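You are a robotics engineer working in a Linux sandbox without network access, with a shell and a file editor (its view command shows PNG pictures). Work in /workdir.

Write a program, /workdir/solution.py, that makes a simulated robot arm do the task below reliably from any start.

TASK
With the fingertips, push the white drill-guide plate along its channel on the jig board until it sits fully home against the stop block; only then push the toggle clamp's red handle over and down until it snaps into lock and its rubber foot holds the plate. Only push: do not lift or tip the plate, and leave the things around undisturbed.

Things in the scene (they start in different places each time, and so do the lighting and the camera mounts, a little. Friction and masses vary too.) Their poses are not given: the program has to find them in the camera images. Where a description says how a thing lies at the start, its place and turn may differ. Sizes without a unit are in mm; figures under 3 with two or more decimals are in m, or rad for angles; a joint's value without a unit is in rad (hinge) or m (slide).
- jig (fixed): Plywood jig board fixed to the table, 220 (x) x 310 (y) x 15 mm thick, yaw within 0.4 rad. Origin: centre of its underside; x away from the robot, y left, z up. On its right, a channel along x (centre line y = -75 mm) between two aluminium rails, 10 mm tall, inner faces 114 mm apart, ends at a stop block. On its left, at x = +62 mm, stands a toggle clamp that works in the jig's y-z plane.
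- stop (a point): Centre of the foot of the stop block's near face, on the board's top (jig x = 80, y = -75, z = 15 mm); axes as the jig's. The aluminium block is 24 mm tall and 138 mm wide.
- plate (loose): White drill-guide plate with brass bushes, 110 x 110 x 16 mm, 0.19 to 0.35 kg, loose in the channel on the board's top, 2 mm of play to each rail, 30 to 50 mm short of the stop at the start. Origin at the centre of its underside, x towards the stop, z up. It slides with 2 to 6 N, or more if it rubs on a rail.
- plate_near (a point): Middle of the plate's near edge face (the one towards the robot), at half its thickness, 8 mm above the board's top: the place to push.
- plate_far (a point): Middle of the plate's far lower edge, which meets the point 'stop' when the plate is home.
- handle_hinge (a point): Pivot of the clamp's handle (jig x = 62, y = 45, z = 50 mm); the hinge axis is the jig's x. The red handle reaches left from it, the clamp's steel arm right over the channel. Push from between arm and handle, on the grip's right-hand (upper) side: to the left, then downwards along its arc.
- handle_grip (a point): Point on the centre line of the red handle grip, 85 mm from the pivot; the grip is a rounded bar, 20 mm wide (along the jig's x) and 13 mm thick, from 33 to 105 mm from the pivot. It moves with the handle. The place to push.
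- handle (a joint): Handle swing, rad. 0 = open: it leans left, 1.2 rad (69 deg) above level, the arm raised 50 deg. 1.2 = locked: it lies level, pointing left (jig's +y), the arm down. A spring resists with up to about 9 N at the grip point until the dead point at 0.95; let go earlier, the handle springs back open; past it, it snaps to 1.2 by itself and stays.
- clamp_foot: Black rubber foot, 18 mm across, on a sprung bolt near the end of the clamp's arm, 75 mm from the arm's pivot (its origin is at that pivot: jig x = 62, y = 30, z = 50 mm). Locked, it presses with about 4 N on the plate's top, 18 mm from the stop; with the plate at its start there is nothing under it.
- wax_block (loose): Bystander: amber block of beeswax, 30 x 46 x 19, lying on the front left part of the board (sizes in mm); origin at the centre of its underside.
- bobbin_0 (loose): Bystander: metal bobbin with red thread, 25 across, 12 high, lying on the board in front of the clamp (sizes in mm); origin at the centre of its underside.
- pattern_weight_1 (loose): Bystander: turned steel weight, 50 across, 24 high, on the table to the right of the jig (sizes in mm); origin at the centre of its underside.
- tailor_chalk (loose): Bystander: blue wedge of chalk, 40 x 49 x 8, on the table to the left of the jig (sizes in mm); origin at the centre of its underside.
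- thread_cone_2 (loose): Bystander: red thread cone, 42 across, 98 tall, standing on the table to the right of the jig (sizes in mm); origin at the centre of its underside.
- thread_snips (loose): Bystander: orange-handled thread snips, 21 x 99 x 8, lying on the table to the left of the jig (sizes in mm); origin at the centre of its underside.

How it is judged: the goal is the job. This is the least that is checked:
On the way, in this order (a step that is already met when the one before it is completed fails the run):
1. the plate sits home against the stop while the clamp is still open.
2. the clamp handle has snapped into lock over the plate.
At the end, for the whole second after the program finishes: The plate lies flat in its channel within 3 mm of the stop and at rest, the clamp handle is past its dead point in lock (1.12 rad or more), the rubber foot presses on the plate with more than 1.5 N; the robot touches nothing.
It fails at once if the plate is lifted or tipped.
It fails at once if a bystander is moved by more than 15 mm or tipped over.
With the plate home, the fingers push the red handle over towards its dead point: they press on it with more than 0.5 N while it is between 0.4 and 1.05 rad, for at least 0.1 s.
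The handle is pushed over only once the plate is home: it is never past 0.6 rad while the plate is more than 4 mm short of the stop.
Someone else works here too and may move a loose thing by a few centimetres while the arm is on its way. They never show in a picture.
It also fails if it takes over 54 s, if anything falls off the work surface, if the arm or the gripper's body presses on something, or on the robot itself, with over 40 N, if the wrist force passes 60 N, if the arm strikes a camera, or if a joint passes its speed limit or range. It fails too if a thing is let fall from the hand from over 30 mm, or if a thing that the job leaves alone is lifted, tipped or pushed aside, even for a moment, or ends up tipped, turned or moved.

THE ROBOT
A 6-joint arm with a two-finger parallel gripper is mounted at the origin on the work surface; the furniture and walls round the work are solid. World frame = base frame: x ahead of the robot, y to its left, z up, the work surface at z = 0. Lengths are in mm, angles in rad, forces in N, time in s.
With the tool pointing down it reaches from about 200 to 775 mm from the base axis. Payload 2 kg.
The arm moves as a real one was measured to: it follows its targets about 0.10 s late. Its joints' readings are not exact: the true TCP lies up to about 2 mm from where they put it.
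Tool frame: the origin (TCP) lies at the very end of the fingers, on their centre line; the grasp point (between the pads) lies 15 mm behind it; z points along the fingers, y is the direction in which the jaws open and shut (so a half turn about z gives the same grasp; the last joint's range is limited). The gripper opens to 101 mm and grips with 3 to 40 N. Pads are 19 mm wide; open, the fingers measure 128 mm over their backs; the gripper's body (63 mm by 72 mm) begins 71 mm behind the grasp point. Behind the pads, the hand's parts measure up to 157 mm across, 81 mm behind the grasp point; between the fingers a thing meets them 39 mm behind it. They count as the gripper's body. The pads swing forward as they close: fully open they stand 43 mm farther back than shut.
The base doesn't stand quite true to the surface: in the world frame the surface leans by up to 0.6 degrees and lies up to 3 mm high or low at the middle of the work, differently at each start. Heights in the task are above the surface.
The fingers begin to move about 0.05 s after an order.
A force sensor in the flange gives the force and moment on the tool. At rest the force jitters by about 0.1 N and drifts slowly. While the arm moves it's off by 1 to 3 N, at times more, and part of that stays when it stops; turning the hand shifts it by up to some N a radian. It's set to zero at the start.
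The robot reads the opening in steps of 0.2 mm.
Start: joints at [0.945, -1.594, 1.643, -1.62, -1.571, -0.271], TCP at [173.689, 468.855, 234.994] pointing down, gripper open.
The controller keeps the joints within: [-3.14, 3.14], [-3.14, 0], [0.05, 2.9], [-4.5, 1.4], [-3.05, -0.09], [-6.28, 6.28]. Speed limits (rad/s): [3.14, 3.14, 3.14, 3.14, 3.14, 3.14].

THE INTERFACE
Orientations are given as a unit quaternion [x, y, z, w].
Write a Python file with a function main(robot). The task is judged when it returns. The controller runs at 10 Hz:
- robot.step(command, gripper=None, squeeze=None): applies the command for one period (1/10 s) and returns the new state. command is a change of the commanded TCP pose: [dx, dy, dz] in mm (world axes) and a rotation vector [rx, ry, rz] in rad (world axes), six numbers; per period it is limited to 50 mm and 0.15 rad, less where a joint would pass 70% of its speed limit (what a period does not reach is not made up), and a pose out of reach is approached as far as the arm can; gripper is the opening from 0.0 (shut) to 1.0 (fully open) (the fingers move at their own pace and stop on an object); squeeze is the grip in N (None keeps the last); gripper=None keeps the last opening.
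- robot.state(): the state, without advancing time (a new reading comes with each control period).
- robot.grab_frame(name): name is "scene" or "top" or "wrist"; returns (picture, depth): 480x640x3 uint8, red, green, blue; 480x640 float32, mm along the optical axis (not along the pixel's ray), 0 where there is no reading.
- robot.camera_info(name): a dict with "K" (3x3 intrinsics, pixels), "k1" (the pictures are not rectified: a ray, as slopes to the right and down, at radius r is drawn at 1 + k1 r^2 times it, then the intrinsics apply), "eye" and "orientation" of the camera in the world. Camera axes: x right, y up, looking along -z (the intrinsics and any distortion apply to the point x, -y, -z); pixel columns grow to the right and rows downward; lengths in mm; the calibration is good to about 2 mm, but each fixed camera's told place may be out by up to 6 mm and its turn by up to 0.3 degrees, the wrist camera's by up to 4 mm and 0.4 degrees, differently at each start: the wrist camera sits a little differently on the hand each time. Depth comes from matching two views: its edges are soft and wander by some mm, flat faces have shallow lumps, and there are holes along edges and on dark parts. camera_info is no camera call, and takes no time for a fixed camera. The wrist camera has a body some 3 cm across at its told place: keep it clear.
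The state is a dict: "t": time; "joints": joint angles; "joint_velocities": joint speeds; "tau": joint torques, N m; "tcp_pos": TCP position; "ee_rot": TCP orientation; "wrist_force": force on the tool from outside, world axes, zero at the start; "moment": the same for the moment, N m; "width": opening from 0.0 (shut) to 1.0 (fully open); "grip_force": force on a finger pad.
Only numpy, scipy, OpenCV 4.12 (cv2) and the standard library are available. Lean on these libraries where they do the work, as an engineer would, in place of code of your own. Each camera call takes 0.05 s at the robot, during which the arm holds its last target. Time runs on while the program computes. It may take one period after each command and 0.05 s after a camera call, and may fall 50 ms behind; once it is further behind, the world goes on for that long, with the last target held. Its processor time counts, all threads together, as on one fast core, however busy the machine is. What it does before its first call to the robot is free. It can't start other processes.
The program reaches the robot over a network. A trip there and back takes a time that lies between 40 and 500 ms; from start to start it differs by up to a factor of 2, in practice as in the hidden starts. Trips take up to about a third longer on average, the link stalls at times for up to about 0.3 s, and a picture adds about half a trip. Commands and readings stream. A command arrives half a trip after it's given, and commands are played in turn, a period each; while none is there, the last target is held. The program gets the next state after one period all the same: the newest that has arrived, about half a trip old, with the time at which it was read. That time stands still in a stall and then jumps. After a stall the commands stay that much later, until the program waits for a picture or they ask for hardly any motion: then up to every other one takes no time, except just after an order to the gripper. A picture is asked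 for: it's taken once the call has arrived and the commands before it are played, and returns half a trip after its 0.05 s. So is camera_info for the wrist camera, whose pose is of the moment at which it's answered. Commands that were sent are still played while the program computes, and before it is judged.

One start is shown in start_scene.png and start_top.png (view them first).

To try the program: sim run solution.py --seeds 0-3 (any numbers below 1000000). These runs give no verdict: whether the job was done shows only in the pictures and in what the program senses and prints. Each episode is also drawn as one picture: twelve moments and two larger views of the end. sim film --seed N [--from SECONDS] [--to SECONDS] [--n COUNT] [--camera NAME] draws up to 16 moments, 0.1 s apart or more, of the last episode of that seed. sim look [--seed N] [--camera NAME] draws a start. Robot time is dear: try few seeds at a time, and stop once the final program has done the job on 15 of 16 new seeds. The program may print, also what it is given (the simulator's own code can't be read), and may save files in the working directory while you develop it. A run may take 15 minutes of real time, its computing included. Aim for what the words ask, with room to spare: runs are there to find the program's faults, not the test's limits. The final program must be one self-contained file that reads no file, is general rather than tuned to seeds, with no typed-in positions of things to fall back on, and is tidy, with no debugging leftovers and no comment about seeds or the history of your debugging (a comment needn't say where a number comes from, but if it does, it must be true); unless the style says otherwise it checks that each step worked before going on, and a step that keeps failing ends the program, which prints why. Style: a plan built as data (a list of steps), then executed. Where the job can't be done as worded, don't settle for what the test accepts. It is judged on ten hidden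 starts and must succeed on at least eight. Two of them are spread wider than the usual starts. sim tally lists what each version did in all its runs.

View /workdir/start_scene.png

View /workdir/start_top.png

```bash
cd /workdir; ls -la; sim --help; sim run --help; sim look --help; sim film --help; python3 -c "import numpy,scipy,cv2;print(numpy.__version__,scipy.__version__,cv2.__version__)"; nproc
```

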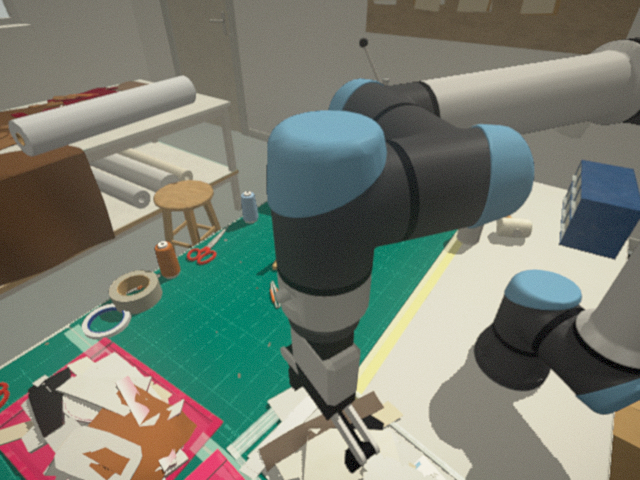

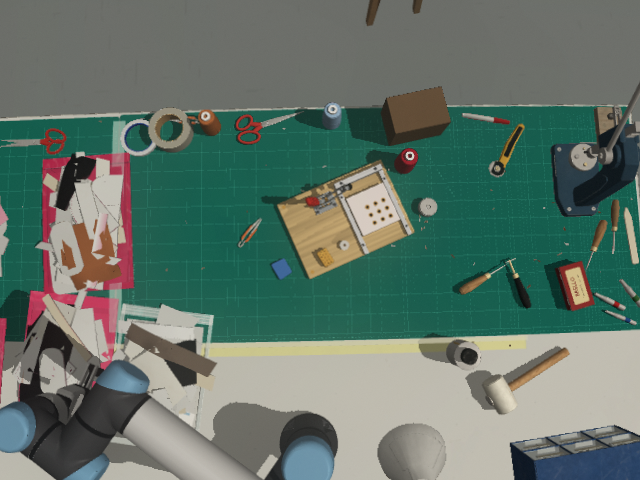

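```text
total 908
drwxr-xr-x  3 agent agent   4096 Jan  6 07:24 .
drwxr-xr-x 23 root  root    4096 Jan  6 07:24 ..
drwxr-xr-x  2 agent agent   4096 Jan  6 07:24 pics
-rw-r--r--  1 agent agent 529273 Jan  1  1970 start_scene.png
-rw-r--r--  1 agent agent 383771 Jan  1  1970 start_top.png
usage: sim [-h] {run,look,film,tally} ...

positional arguments:
  {run,look,film,tally}

options:
  -h, --help            show this help message and exit
usage: sim run [-h] [--seeds SEEDS] [--film] program

positional arguments:
  program

options:
  -h, --help     show this help message and exit
  --seeds SEEDS
  --film
usage: sim look [-h] [--seed SEED] [--camera CAMERA]

options:
  -h, --help       show this help message and exit
  --seed SEED
  --camera CAMERA
usage: sim film [-h] [--seed SEED] [--from START] [--to STOP] [--n N]
                [--camera CAMERA]

options:
  -h, --help       show this help message and exit
  --seed SEED
  --from START
  --to STOP
  --n N
  --camera CAMERA
2.3.5 1.16.1 4.12.0
4
```

```bash
cd /workdir; for s in 0 1 2 3; do sim look --seed $s --camera top; done; sim look --seed 0 --camera wrist; sim look --seed 1; ls pics; sim tally
```

```text
picture: /workdir/pics/look_1.png
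picture: /workdir/pics/look_2.png
picture: /workdir/pics/look_3.png
picture: /workdir/pics/look_4.png
picture: /workdir/pics/look_5.png
picture: /workdir/pics/look_6.png
look_1.png
look_2.png
look_3.png
look_4.png
look_5.png
look_6.png
no runs yet
```

```bash
cd /workdir; python3 -c "
import cv2,numpy as np
I=[cv2.imread(f'pics/look_{i}.png') for i in range(1,7)]
print([i.shape for i in I])
I=[cv2.resize(i,(640,480)) for i in I]
cv2.imwrite('m.png',np.vstack([np.hstack(I[:2]),np.hstack(I[2:4]),np.hstack(I[4:])]))
a=cv2.imread('start_top.png');cv2.imwrite('z.png',cv2.resize(a[130:300,250:460],None,fx=5,fy=5,interpolation=cv2.INTER_CUBIC))"
```

View /workdir/m.png

View /workdir/z.png

```text
[(480, 640, 3), (480, 640, 3), (480, 640, 3), (480, 640, 3), (480, 640, 3), (480, 640, 3)]
```

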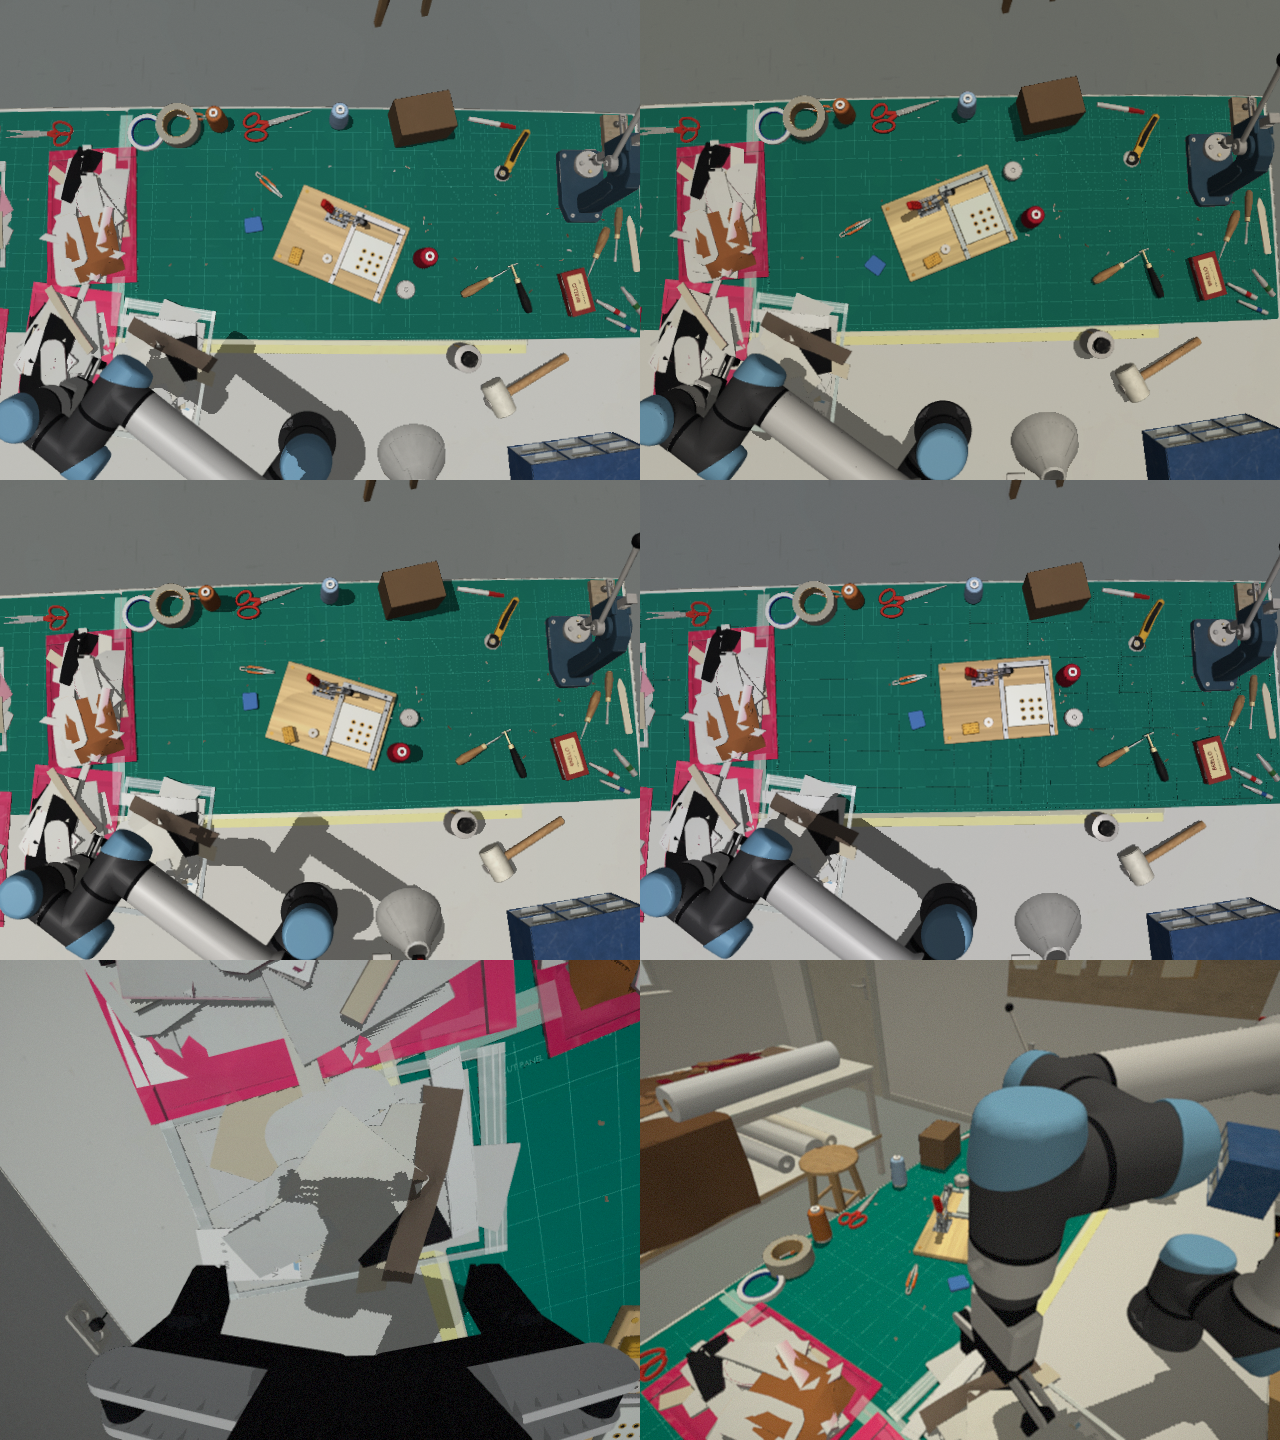

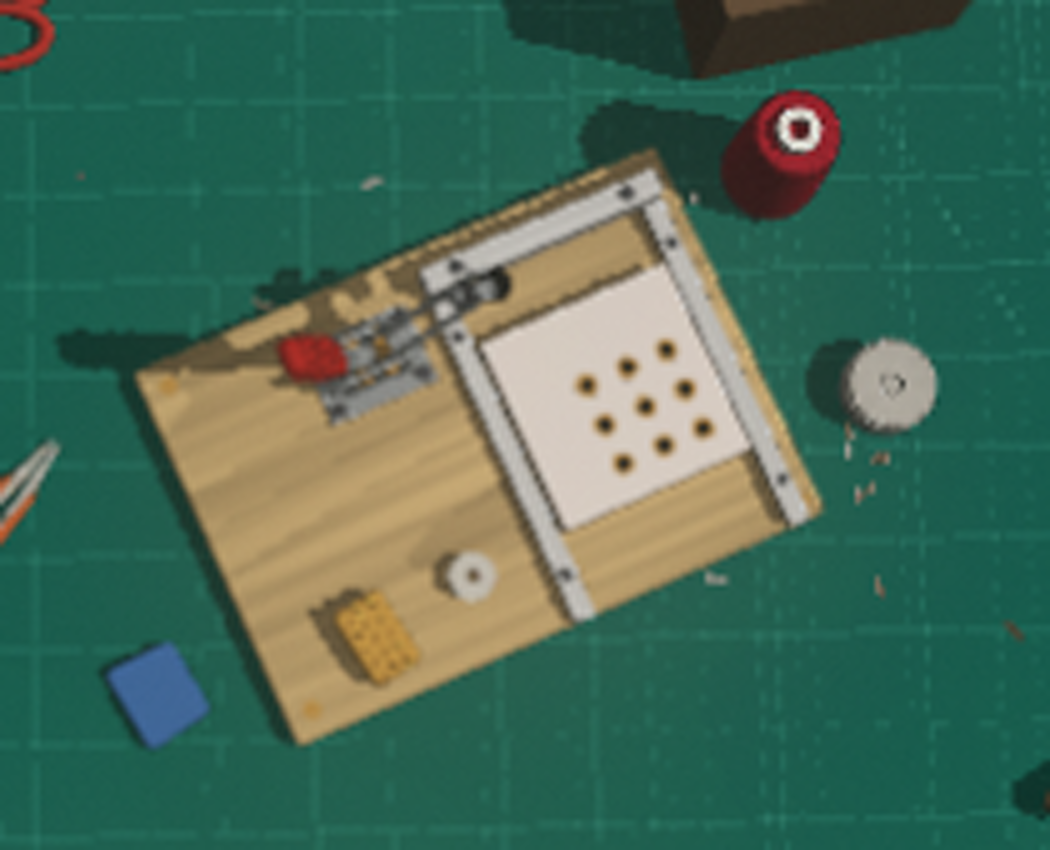

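```bash
cd /workdir; mkdir -p data; cat > ex1.py <<'E'
import numpy as np, pickle, time
from scipy.spatial.transform import Rotation as R
def main(robot):
    s=robot.state(); print(s)
    out={}
    for n in ("top","scene","wrist"):
        out[n]=(robot.grab_frame(n),robot.camera_info(n)); print(n,out[n][1],robot.state()['t'])
    out['s']=s
    pickle.dump(out,open('data/e1_%d.pkl'%int(out['top'][1]['eye'][0]*1000),'wb'))
E
sim run ex1.py --seeds 0; ls data
```

```text
seed 0: ran (1.77 s)
  peaks (forces smoothed over 0.04 s; joint_speed as a share of its limit): {'wrist_N': 0.02, 'joint_speed': 0.0}
  printed:
    {'t': 0.0, 'joints': array([ 0.944676, -1.593912,  1.643436, -1.620288, -1.5708  , -0.271356]), 'joint_velocities': array([ 0.00125636, -0.00059449, -0.00197957, -0.00133828, -0.0017113 ,
           -0.00019426]), 'tau': array([ 6.74241960e-03, -2.16701492e+01, -2.24950844e+01, -2.40516449e+00,
           -3.38340786e-03,  6.99327208e-03]), 'tcp_pos': array([173.69005998, 468.83704916, 234.98075317]), 'ee_rot': array([ 8.20782973e-01,  5.71240152e-01, -1.46493401e-05,  7.07286078e-06]), 'wrist_force': array([0., 0., 0.]), 'moment': array([-3.97707729e-05, -5.59587480e-04,  3.38500286e-04]), 'grip_force': 0.0, 'width': 1.0005853174603174}
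    top {'K': array([[557.38238508,   0.        , 311.04407018],
           [  0.        , 557.38238508, 232.06090822],
           [  0.        ,   0.        ,   1.        ]]), 'k1': -0.09969218779899905, 'eye': array([ 386.93746199,  -13.34656052, 1502.52660682]), 'orientation': array([ 0.04049093, -0.03771203, -0.70515857,  0.70688732])} 0.1083
    scene {'K': array([[375.23176547,   0.        , 321.73815853],
           [  0.        , 375.23176547, 241.0769725 ],
           [  0.        ,   0.        ,   1.        ]]), 'k1': 0.0020263652978254254, 'eye': array([ 59.58520031, 655.90629147, 712.72713559]), 'orientation': array([-0.13374379,  0.42946162,  0.86015122, -0.24044792])} 0.2417
    wrist {'K': array([[370.72124434,   0.        , 313.75071691],
           [  0.        , 370.72124434, 241.37725013],
           [  0.        ,   0.        ,   1.        ]]), 'k1': -0.02848901318550271, 'eye': array([194.68635595, 561.34977069, 408.00647054]), 'orientation': array([-0.20511258,  0.0363388 , -0.17347466,  0.96255642])} 0.4417
1 run
e1_386937.pkl
```

```bash
cd /workdir; cat > v.py <<'E'
import numpy as np,cv2,pickle
from scipy.spatial.transform import Rotation as R
def cloud(depth,info):
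    K=info['K'];v,u=np.mgrid[:480,:640]
    x=(u-K[0,2])/K[0,0];y=(v-K[1,2])/K[1,1];a,b=x,y
    for _ in range(6):
        f=1+info['k1']*(a*a+b*b);a,b=x/f,y/f
    P=np.stack([a*depth,-b*depth,-depth],-1)@R.from_quat(info['orientation']).as_matrix().T+info['eye']
    P[depth<=0]=np.nan
    return P
def col(z,lo,hi):
    c=cv2.applyColorMap(np.clip((np.nan_to_num(z)-lo)/(hi-lo)*255,0,255).astype(np.uint8),cv2.COLORMAP_TURBO);c[np.isnan(z)]=0;return c
E
python3 -c "
from v import *
o=pickle.load(open('data/e1_386937.pkl','rb'))
(im,d),info=o['top'];P=cloud(d,info)
hsv=cv2.cvtColor(im,cv2.COLOR_RGB2HSV)
sl=np.s_[150:330,240:450]
f=lambda a:cv2.resize(a[sl],None,fx=3,fy=3,interpolation=cv2.INTER_NEAREST)
cv2.imwrite('z.png',np.vstack([np.hstack([f(im[...,::-1]),f(col(P[...,2],-10,60))]),np.hstack([f(col(hsv[...,0]*1.,0,100)),f(col(hsv[...,1]*1.,0,255))])]))
print(P[243,342],P[100:340:40,100:600:80,2].round(1))
"
```

View /workdir/z.png

```text
[522.24780267 -89.93697573  22.08834234] [[-7.481e+02        nan -7.336e+02        nan  1.204e+02 -7.615e+02
  -7.455e+02]
 [ 1.690e+01  5.530e+01  6.700e+00 -3.000e-01  5.410e+01  2.900e+00
  -7.600e+00]
 [ 4.270e+01  5.300e+00 -4.000e-01 -4.300e+00  9.000e-01  4.500e+00
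   2.350e+01]
 [ 5.640e+01  1.230e+01  7.600e+00        nan -5.300e+00  4.500e+00
   1.860e+01]
 [ 4.620e+01  6.800e+00  7.000e+00  3.070e+01  7.800e+01 -2.300e+00
  -1.800e+00]
 [ 1.290e+01  3.200e+00 -4.600e+00  1.600e+00  2.400e+00        nan
   3.360e+01]]
```

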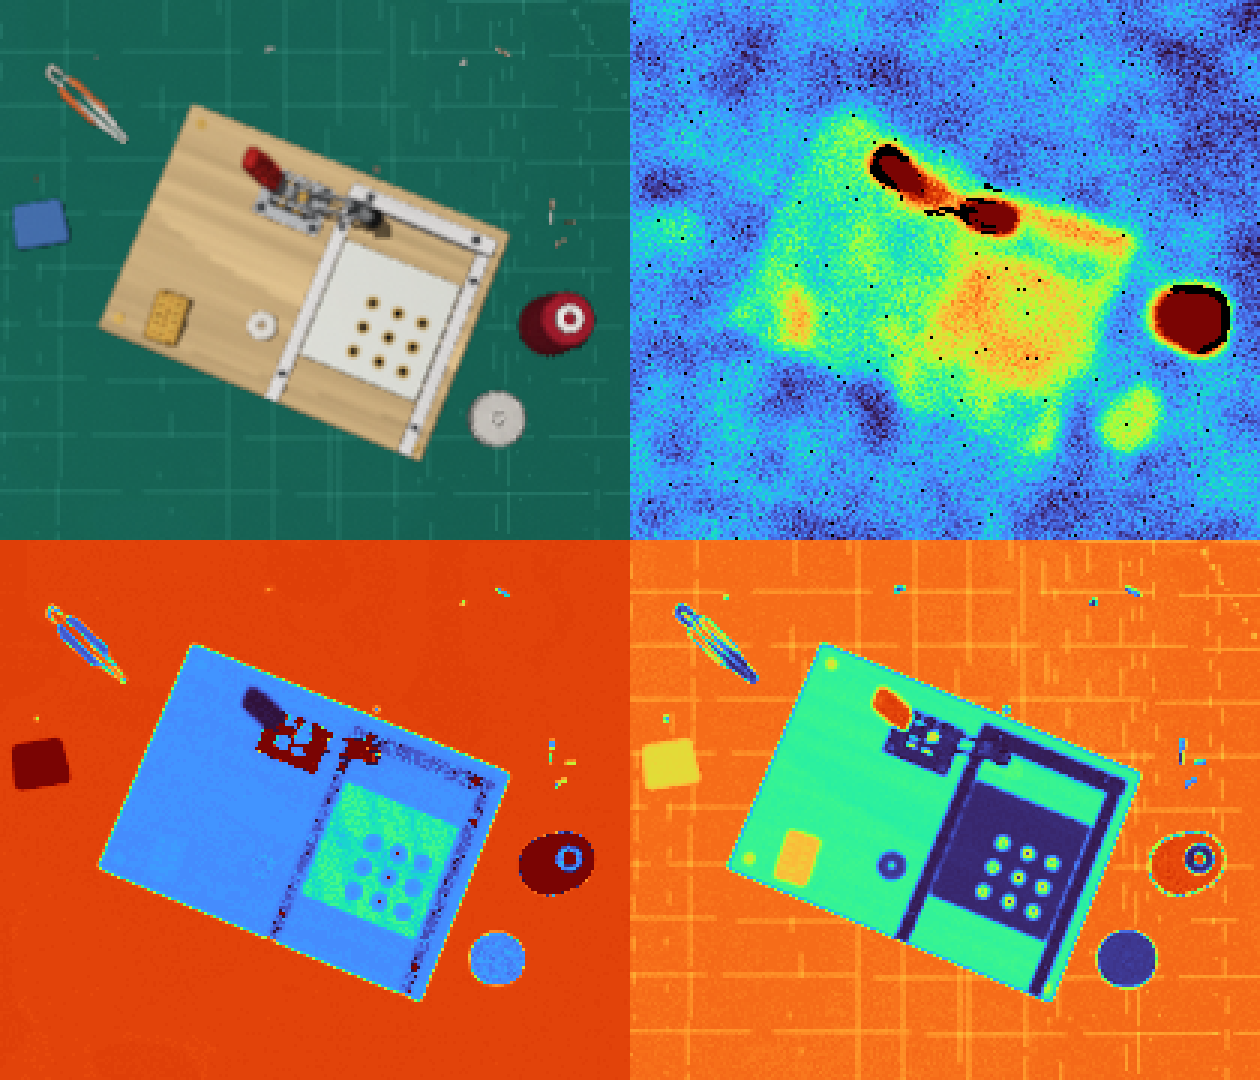

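```bash
cd /workdir; cat > ex2.py <<'E'
import numpy as np, pickle, cv2
from scipy.spatial.transform import Rotation as R
def project(info,P):
    c=(P-info['eye'])@R.from_quat(info['orientation']).as_matrix()
    x,y=c[...,0]/-c[...,2],c[...,1]/c[...,2]; f=1+info['k1']*(x*x+y*y);K=info['K']
    return (K[0,0]*x*f+K[0,2]).astype('f4'),(K[1,1]*y*f+K[1,2]).astype('f4')
def coarse(im,info):
    X,Y=np.meshgrid(np.arange(150,900,4.),np.arange(-450,450,4.),indexing='ij')
    o=cv2.remap(im,*project(info,np.stack([X,Y,X*0+15],-1)),cv2.INTER_LINEAR)
    h=cv2.cvtColor(o,cv2.COLOR_RGB2HSV)
    wood=((h[...,0]>8)&(h[...,0]<30)&(h[...,1]>55)).astype('f4')
    a,b=np.meshgrid(*[np.arange(-54,55)*4.]*2,indexing='ij');best=[]
    for yaw in np.arange(-.7,.71,.035):
        x=a*np.cos(yaw)+b*np.sin(yaw);y=-a*np.sin(yaw)+b*np.cos(yaw)
        T=np.where((abs(x)<110)&(abs(y)<155),1.,np.where((abs(x)<130)&(abs(y)<175),-1.,0)).astype('f4')
        s=cv2.matchTemplate(wood,T,cv2.TM_CCORR);i,j=np.unravel_index(s.argmax(),s.shape)
        best.append((s.max(),X[i+54,j+54],Y[i+54,j+54],yaw))
    return max(best)
def main(robot):
    s=robot.state();im,d=robot.grab_frame('top');info=robot.camera_info('top')
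    _,x,y,yaw=coarse(im,info);print(_,x,y,yaw)
    J=R.from_euler('z',yaw);W=lambda p:J.apply(p)+[x,y,0]
    cmd=[s['tcp_pos'].copy(),R.from_quat(s['ee_rot'])]
    out={'top':((im,d),info),'jig':(x,y,yaw)};log=[]
    def go(p,a,g=None):
        r=R.from_euler('z',yaw+a)*R.from_euler('x',np.pi)
        dp=W(p)-cmd[0];dr=(r*cmd[1].inv()).as_rotvec()
        n=int(max(np.linalg.norm(dp)/22,np.linalg.norm(dr)/.08,5))
        w=np.diff((1-np.cos(np.linspace(0,np.pi,n+1)))/2)
        for k in w: log.append(robot.step(np.r_[dp*k,dr*k],gripper=g));g=None
        for k in range(7): log.append(robot.step(np.zeros(6)))
        cmd[:]=W(p),r;print(log[-1]['t'],log[-1]['tcp_pos']-W(p),log[-1]['wrist_force'],log[-1]['width'])
    def snap(n):
        out[n]=(robot.grab_frame('wrist'),robot.camera_info('wrist'),robot.state())
        out[n+'s']=(robot.grab_frame('scene'),robot.camera_info('scene'))
    go([-60,0,240],0);snap('a')
    go([-60,0,240],0,0.);go([-60,0,240],0);snap('b')
    go([-90,-75,130],0);snap('c')
    go([-95,-75,60],0);snap('d')
    go([-90,-75,200],0);go([62,40,200],0);snap('e')
    go([0,20,220],np.pi/2);snap('f')
    out['log']=log
    pickle.dump(out,open('data/e2.pkl','wb'))
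E
sim run ex2.py --seeds 1; python3 -c "
from v import *
o=pickle.load(open('data/e2.pkl','rb'))
cv2.imwrite('z.png',np.vstack([np.hstack([o[k][0][0][...,::-1],col(cloud(o[k][0][1],o[k][1])[...,2],-10,60),o[k+'s'][0][0][...,::-1]]) for k in 'abc']))
cv2.imwrite('m.png',np.vstack([np.hstack([o[k][0][0][...,::-1],col(cloud(o[k][0][1],o[k][1])[...,2],-10,160),o[k+'s'][0][0][...,::-1]]) for k in 'def']))
"
```

View /workdir/z.png

View /workdir/m.png

```text
seed 1: ran (17.09 s)
  peaks (forces smoothed over 0.04 s; joint_speed as a share of its limit): {'wrist_N': 1.79, 'joint_speed': 0.43}
  printed:
    2782.0 542.0 -18.0 0.350000000000001
    3.5083 [ 0.00263498 -0.00527304  0.02662885] [-3.13462375  0.35885279  0.09894335] 1.0005853174603174
    5.025 [-0.00515225  0.00364026 -0.01355636] [-3.26090732  0.34322923  0.00326539] -0.0
    6.2333 [-0.00929299 -0.01281314 -0.00139609] [-3.15716176  0.37708822 -0.12203951] -0.0
    7.8417 [0.00297344 0.00131644 0.01545496] [-2.88201884 -0.01501242  0.57019249] -0.0
    9.3667 [-0.00116685 -0.00288551 -0.00053557] [-2.6511142  -0.35229685  0.69136957] -0.0
    11.0 [ 0.00985026 -0.01377842 -0.00425712] [-2.05619587 -0.01018867 -0.529109  ] -0.0
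    12.5 [ 0.00388246 -0.04001814 -0.01243307] [-2.45718664 -0.78683073  0.10257596] -0.0
    15.425 [ 0.00630715 -0.02053112  0.02011967] [ 1.54718324  2.64646343 -0.12237003] -0.0
seed 1 drawn, picture: /workdir/pics/film_2_1.png
1 run
```

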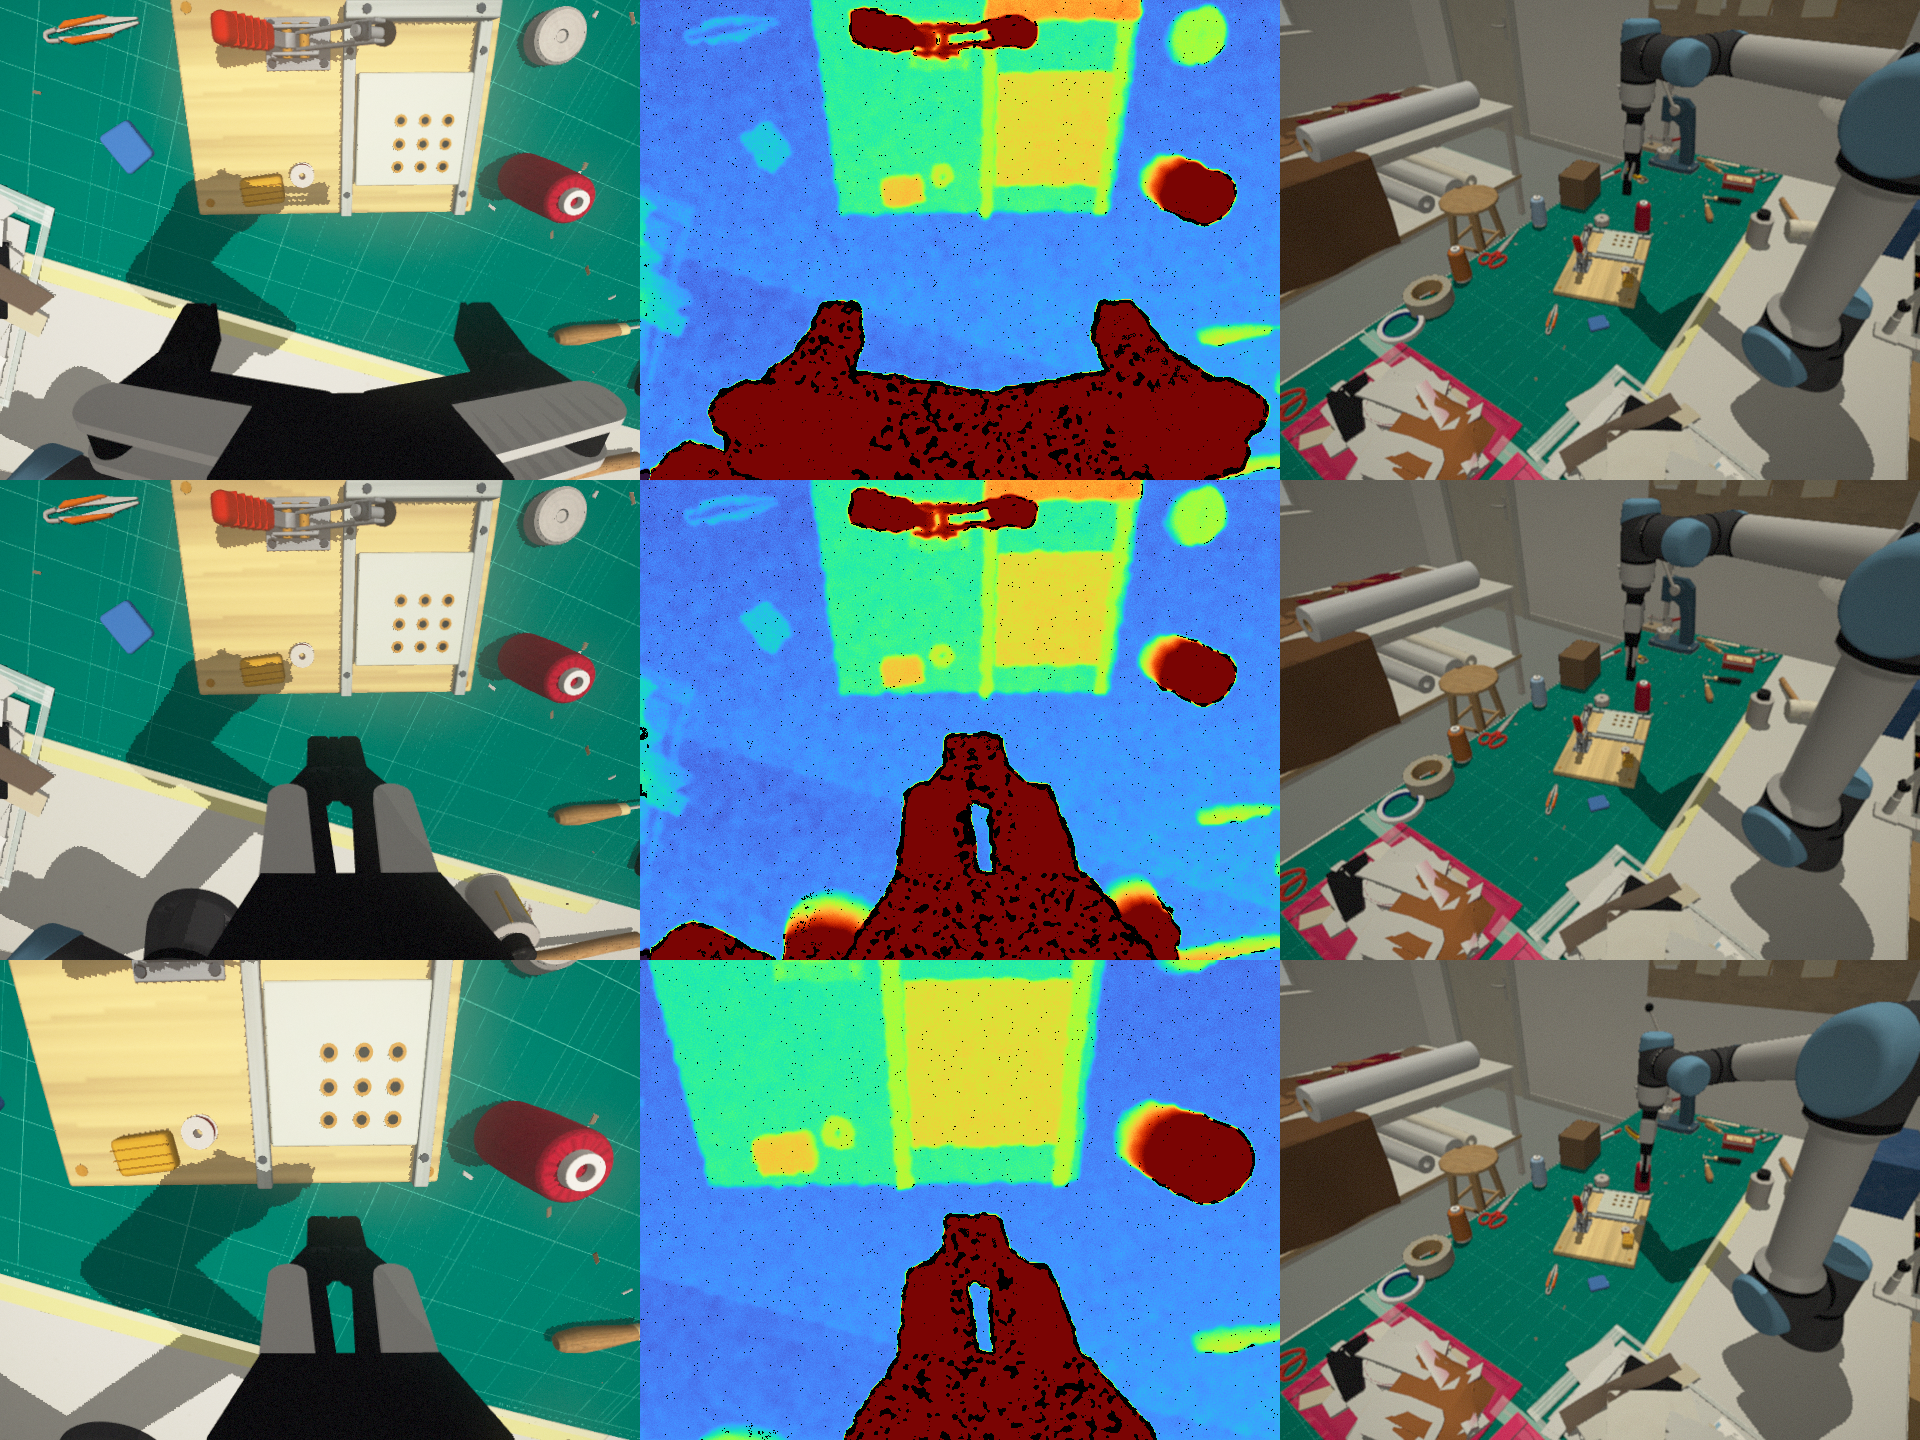

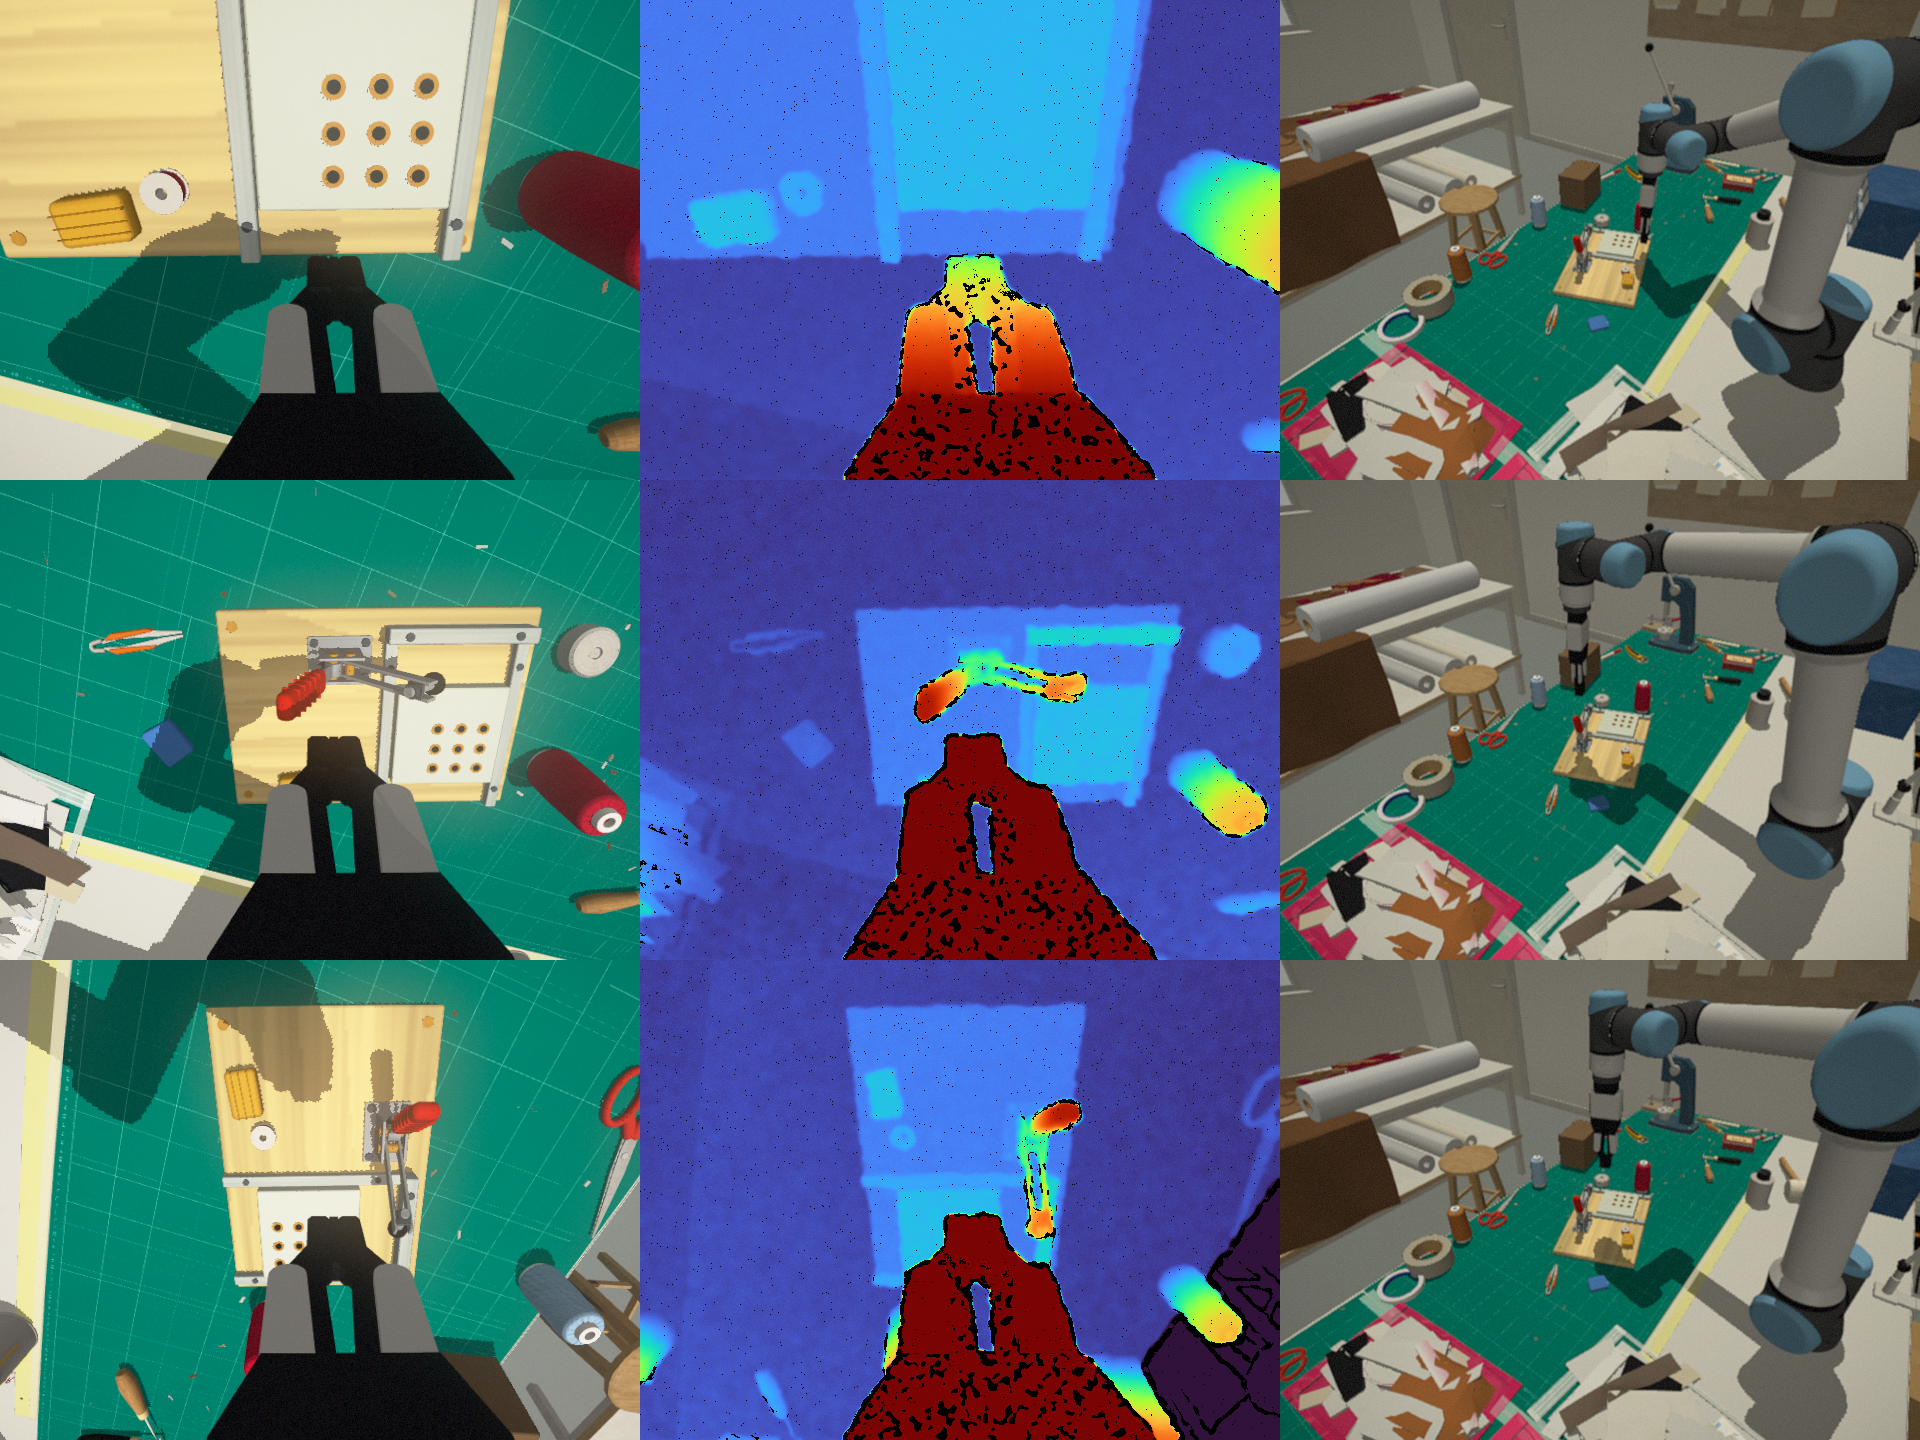

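```bash
cd /workdir; cat > a1.py <<'E'
from v import *
import matplotlib; matplotlib.use('Agg'); import matplotlib.pyplot as plt
o=pickle.load(open('data/e2.pkl','rb'))
x,y,yaw=o['jig'];J=R.from_euler('z',yaw).as_matrix()
fig,ax=plt.subplots(3,3,figsize=(19,17));ax=ax.ravel()
(im,d),info,s=o['b'];P=cloud(d,info).reshape(-1,3)
T=(P-s['tcp_pos'])@R.from_quat(s['ee_rot']).as_matrix();m=(np.abs(T[:,0])<60)&(T[:,2]<25)&(np.abs(T[:,1])<80)
ax[0].scatter(T[m,1],-T[m,2],c=T[m,0],s=1,cmap='turbo');ax[1].scatter(T[m,0],-T[m,2],c=T[m,1],s=1,cmap='turbo')
for a,k in zip(ax[2:],'bcdef'):
    (im,d),info,s=o[k];P=cloud(d,info).reshape(-1,3);Q=(P-[x,y,0])@J
    m=(abs(Q[:,0])<140)&(abs(Q[:,1])<190)&(Q[:,2]<160)
    a.scatter(-Q[m,1],Q[m,0],c=Q[m,2],s=2,vmin=-5,vmax=45,cmap='turbo')
    print(k,np.median(Q[(abs(Q[:,0]+10)<30)&(abs(Q[:,1]-70)<60),2]),np.median(Q[(abs(Q[:,0]+10)<30)&(abs(Q[:,1]+70)<30),2]))
    if k in 'be':
        m=(abs(Q[:,0]-62)<25)&(abs(Q[:,1])<190)&(Q[:,2]<170)
        ax[7+(k=='e')].scatter(-Q[m,1],Q[m,2],c=im.reshape(-1,3)[m]/255,s=3)
for a in ax:a.set_aspect(1);a.grid()
plt.tight_layout();plt.savefig('z.png',dpi=90)
L=o['log']
for s in L[:45]:print(round(s['t'],2),s['tcp_pos'].round(1),s['wrist_force'].round(1),round(s['width'],2))
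E
python3 a1.py
```

View /workdir/z.png

```text
Traceback (most recent call last):
  File "/workdir/a1.py", line 2, in <module>
    import matplotlib; matplotlib.use('Agg'); import matplotlib.pyplot as plt
    ^^^^^^^^^^^^^^^^^
ModuleNotFoundError: No module named 'matplotlib'
```

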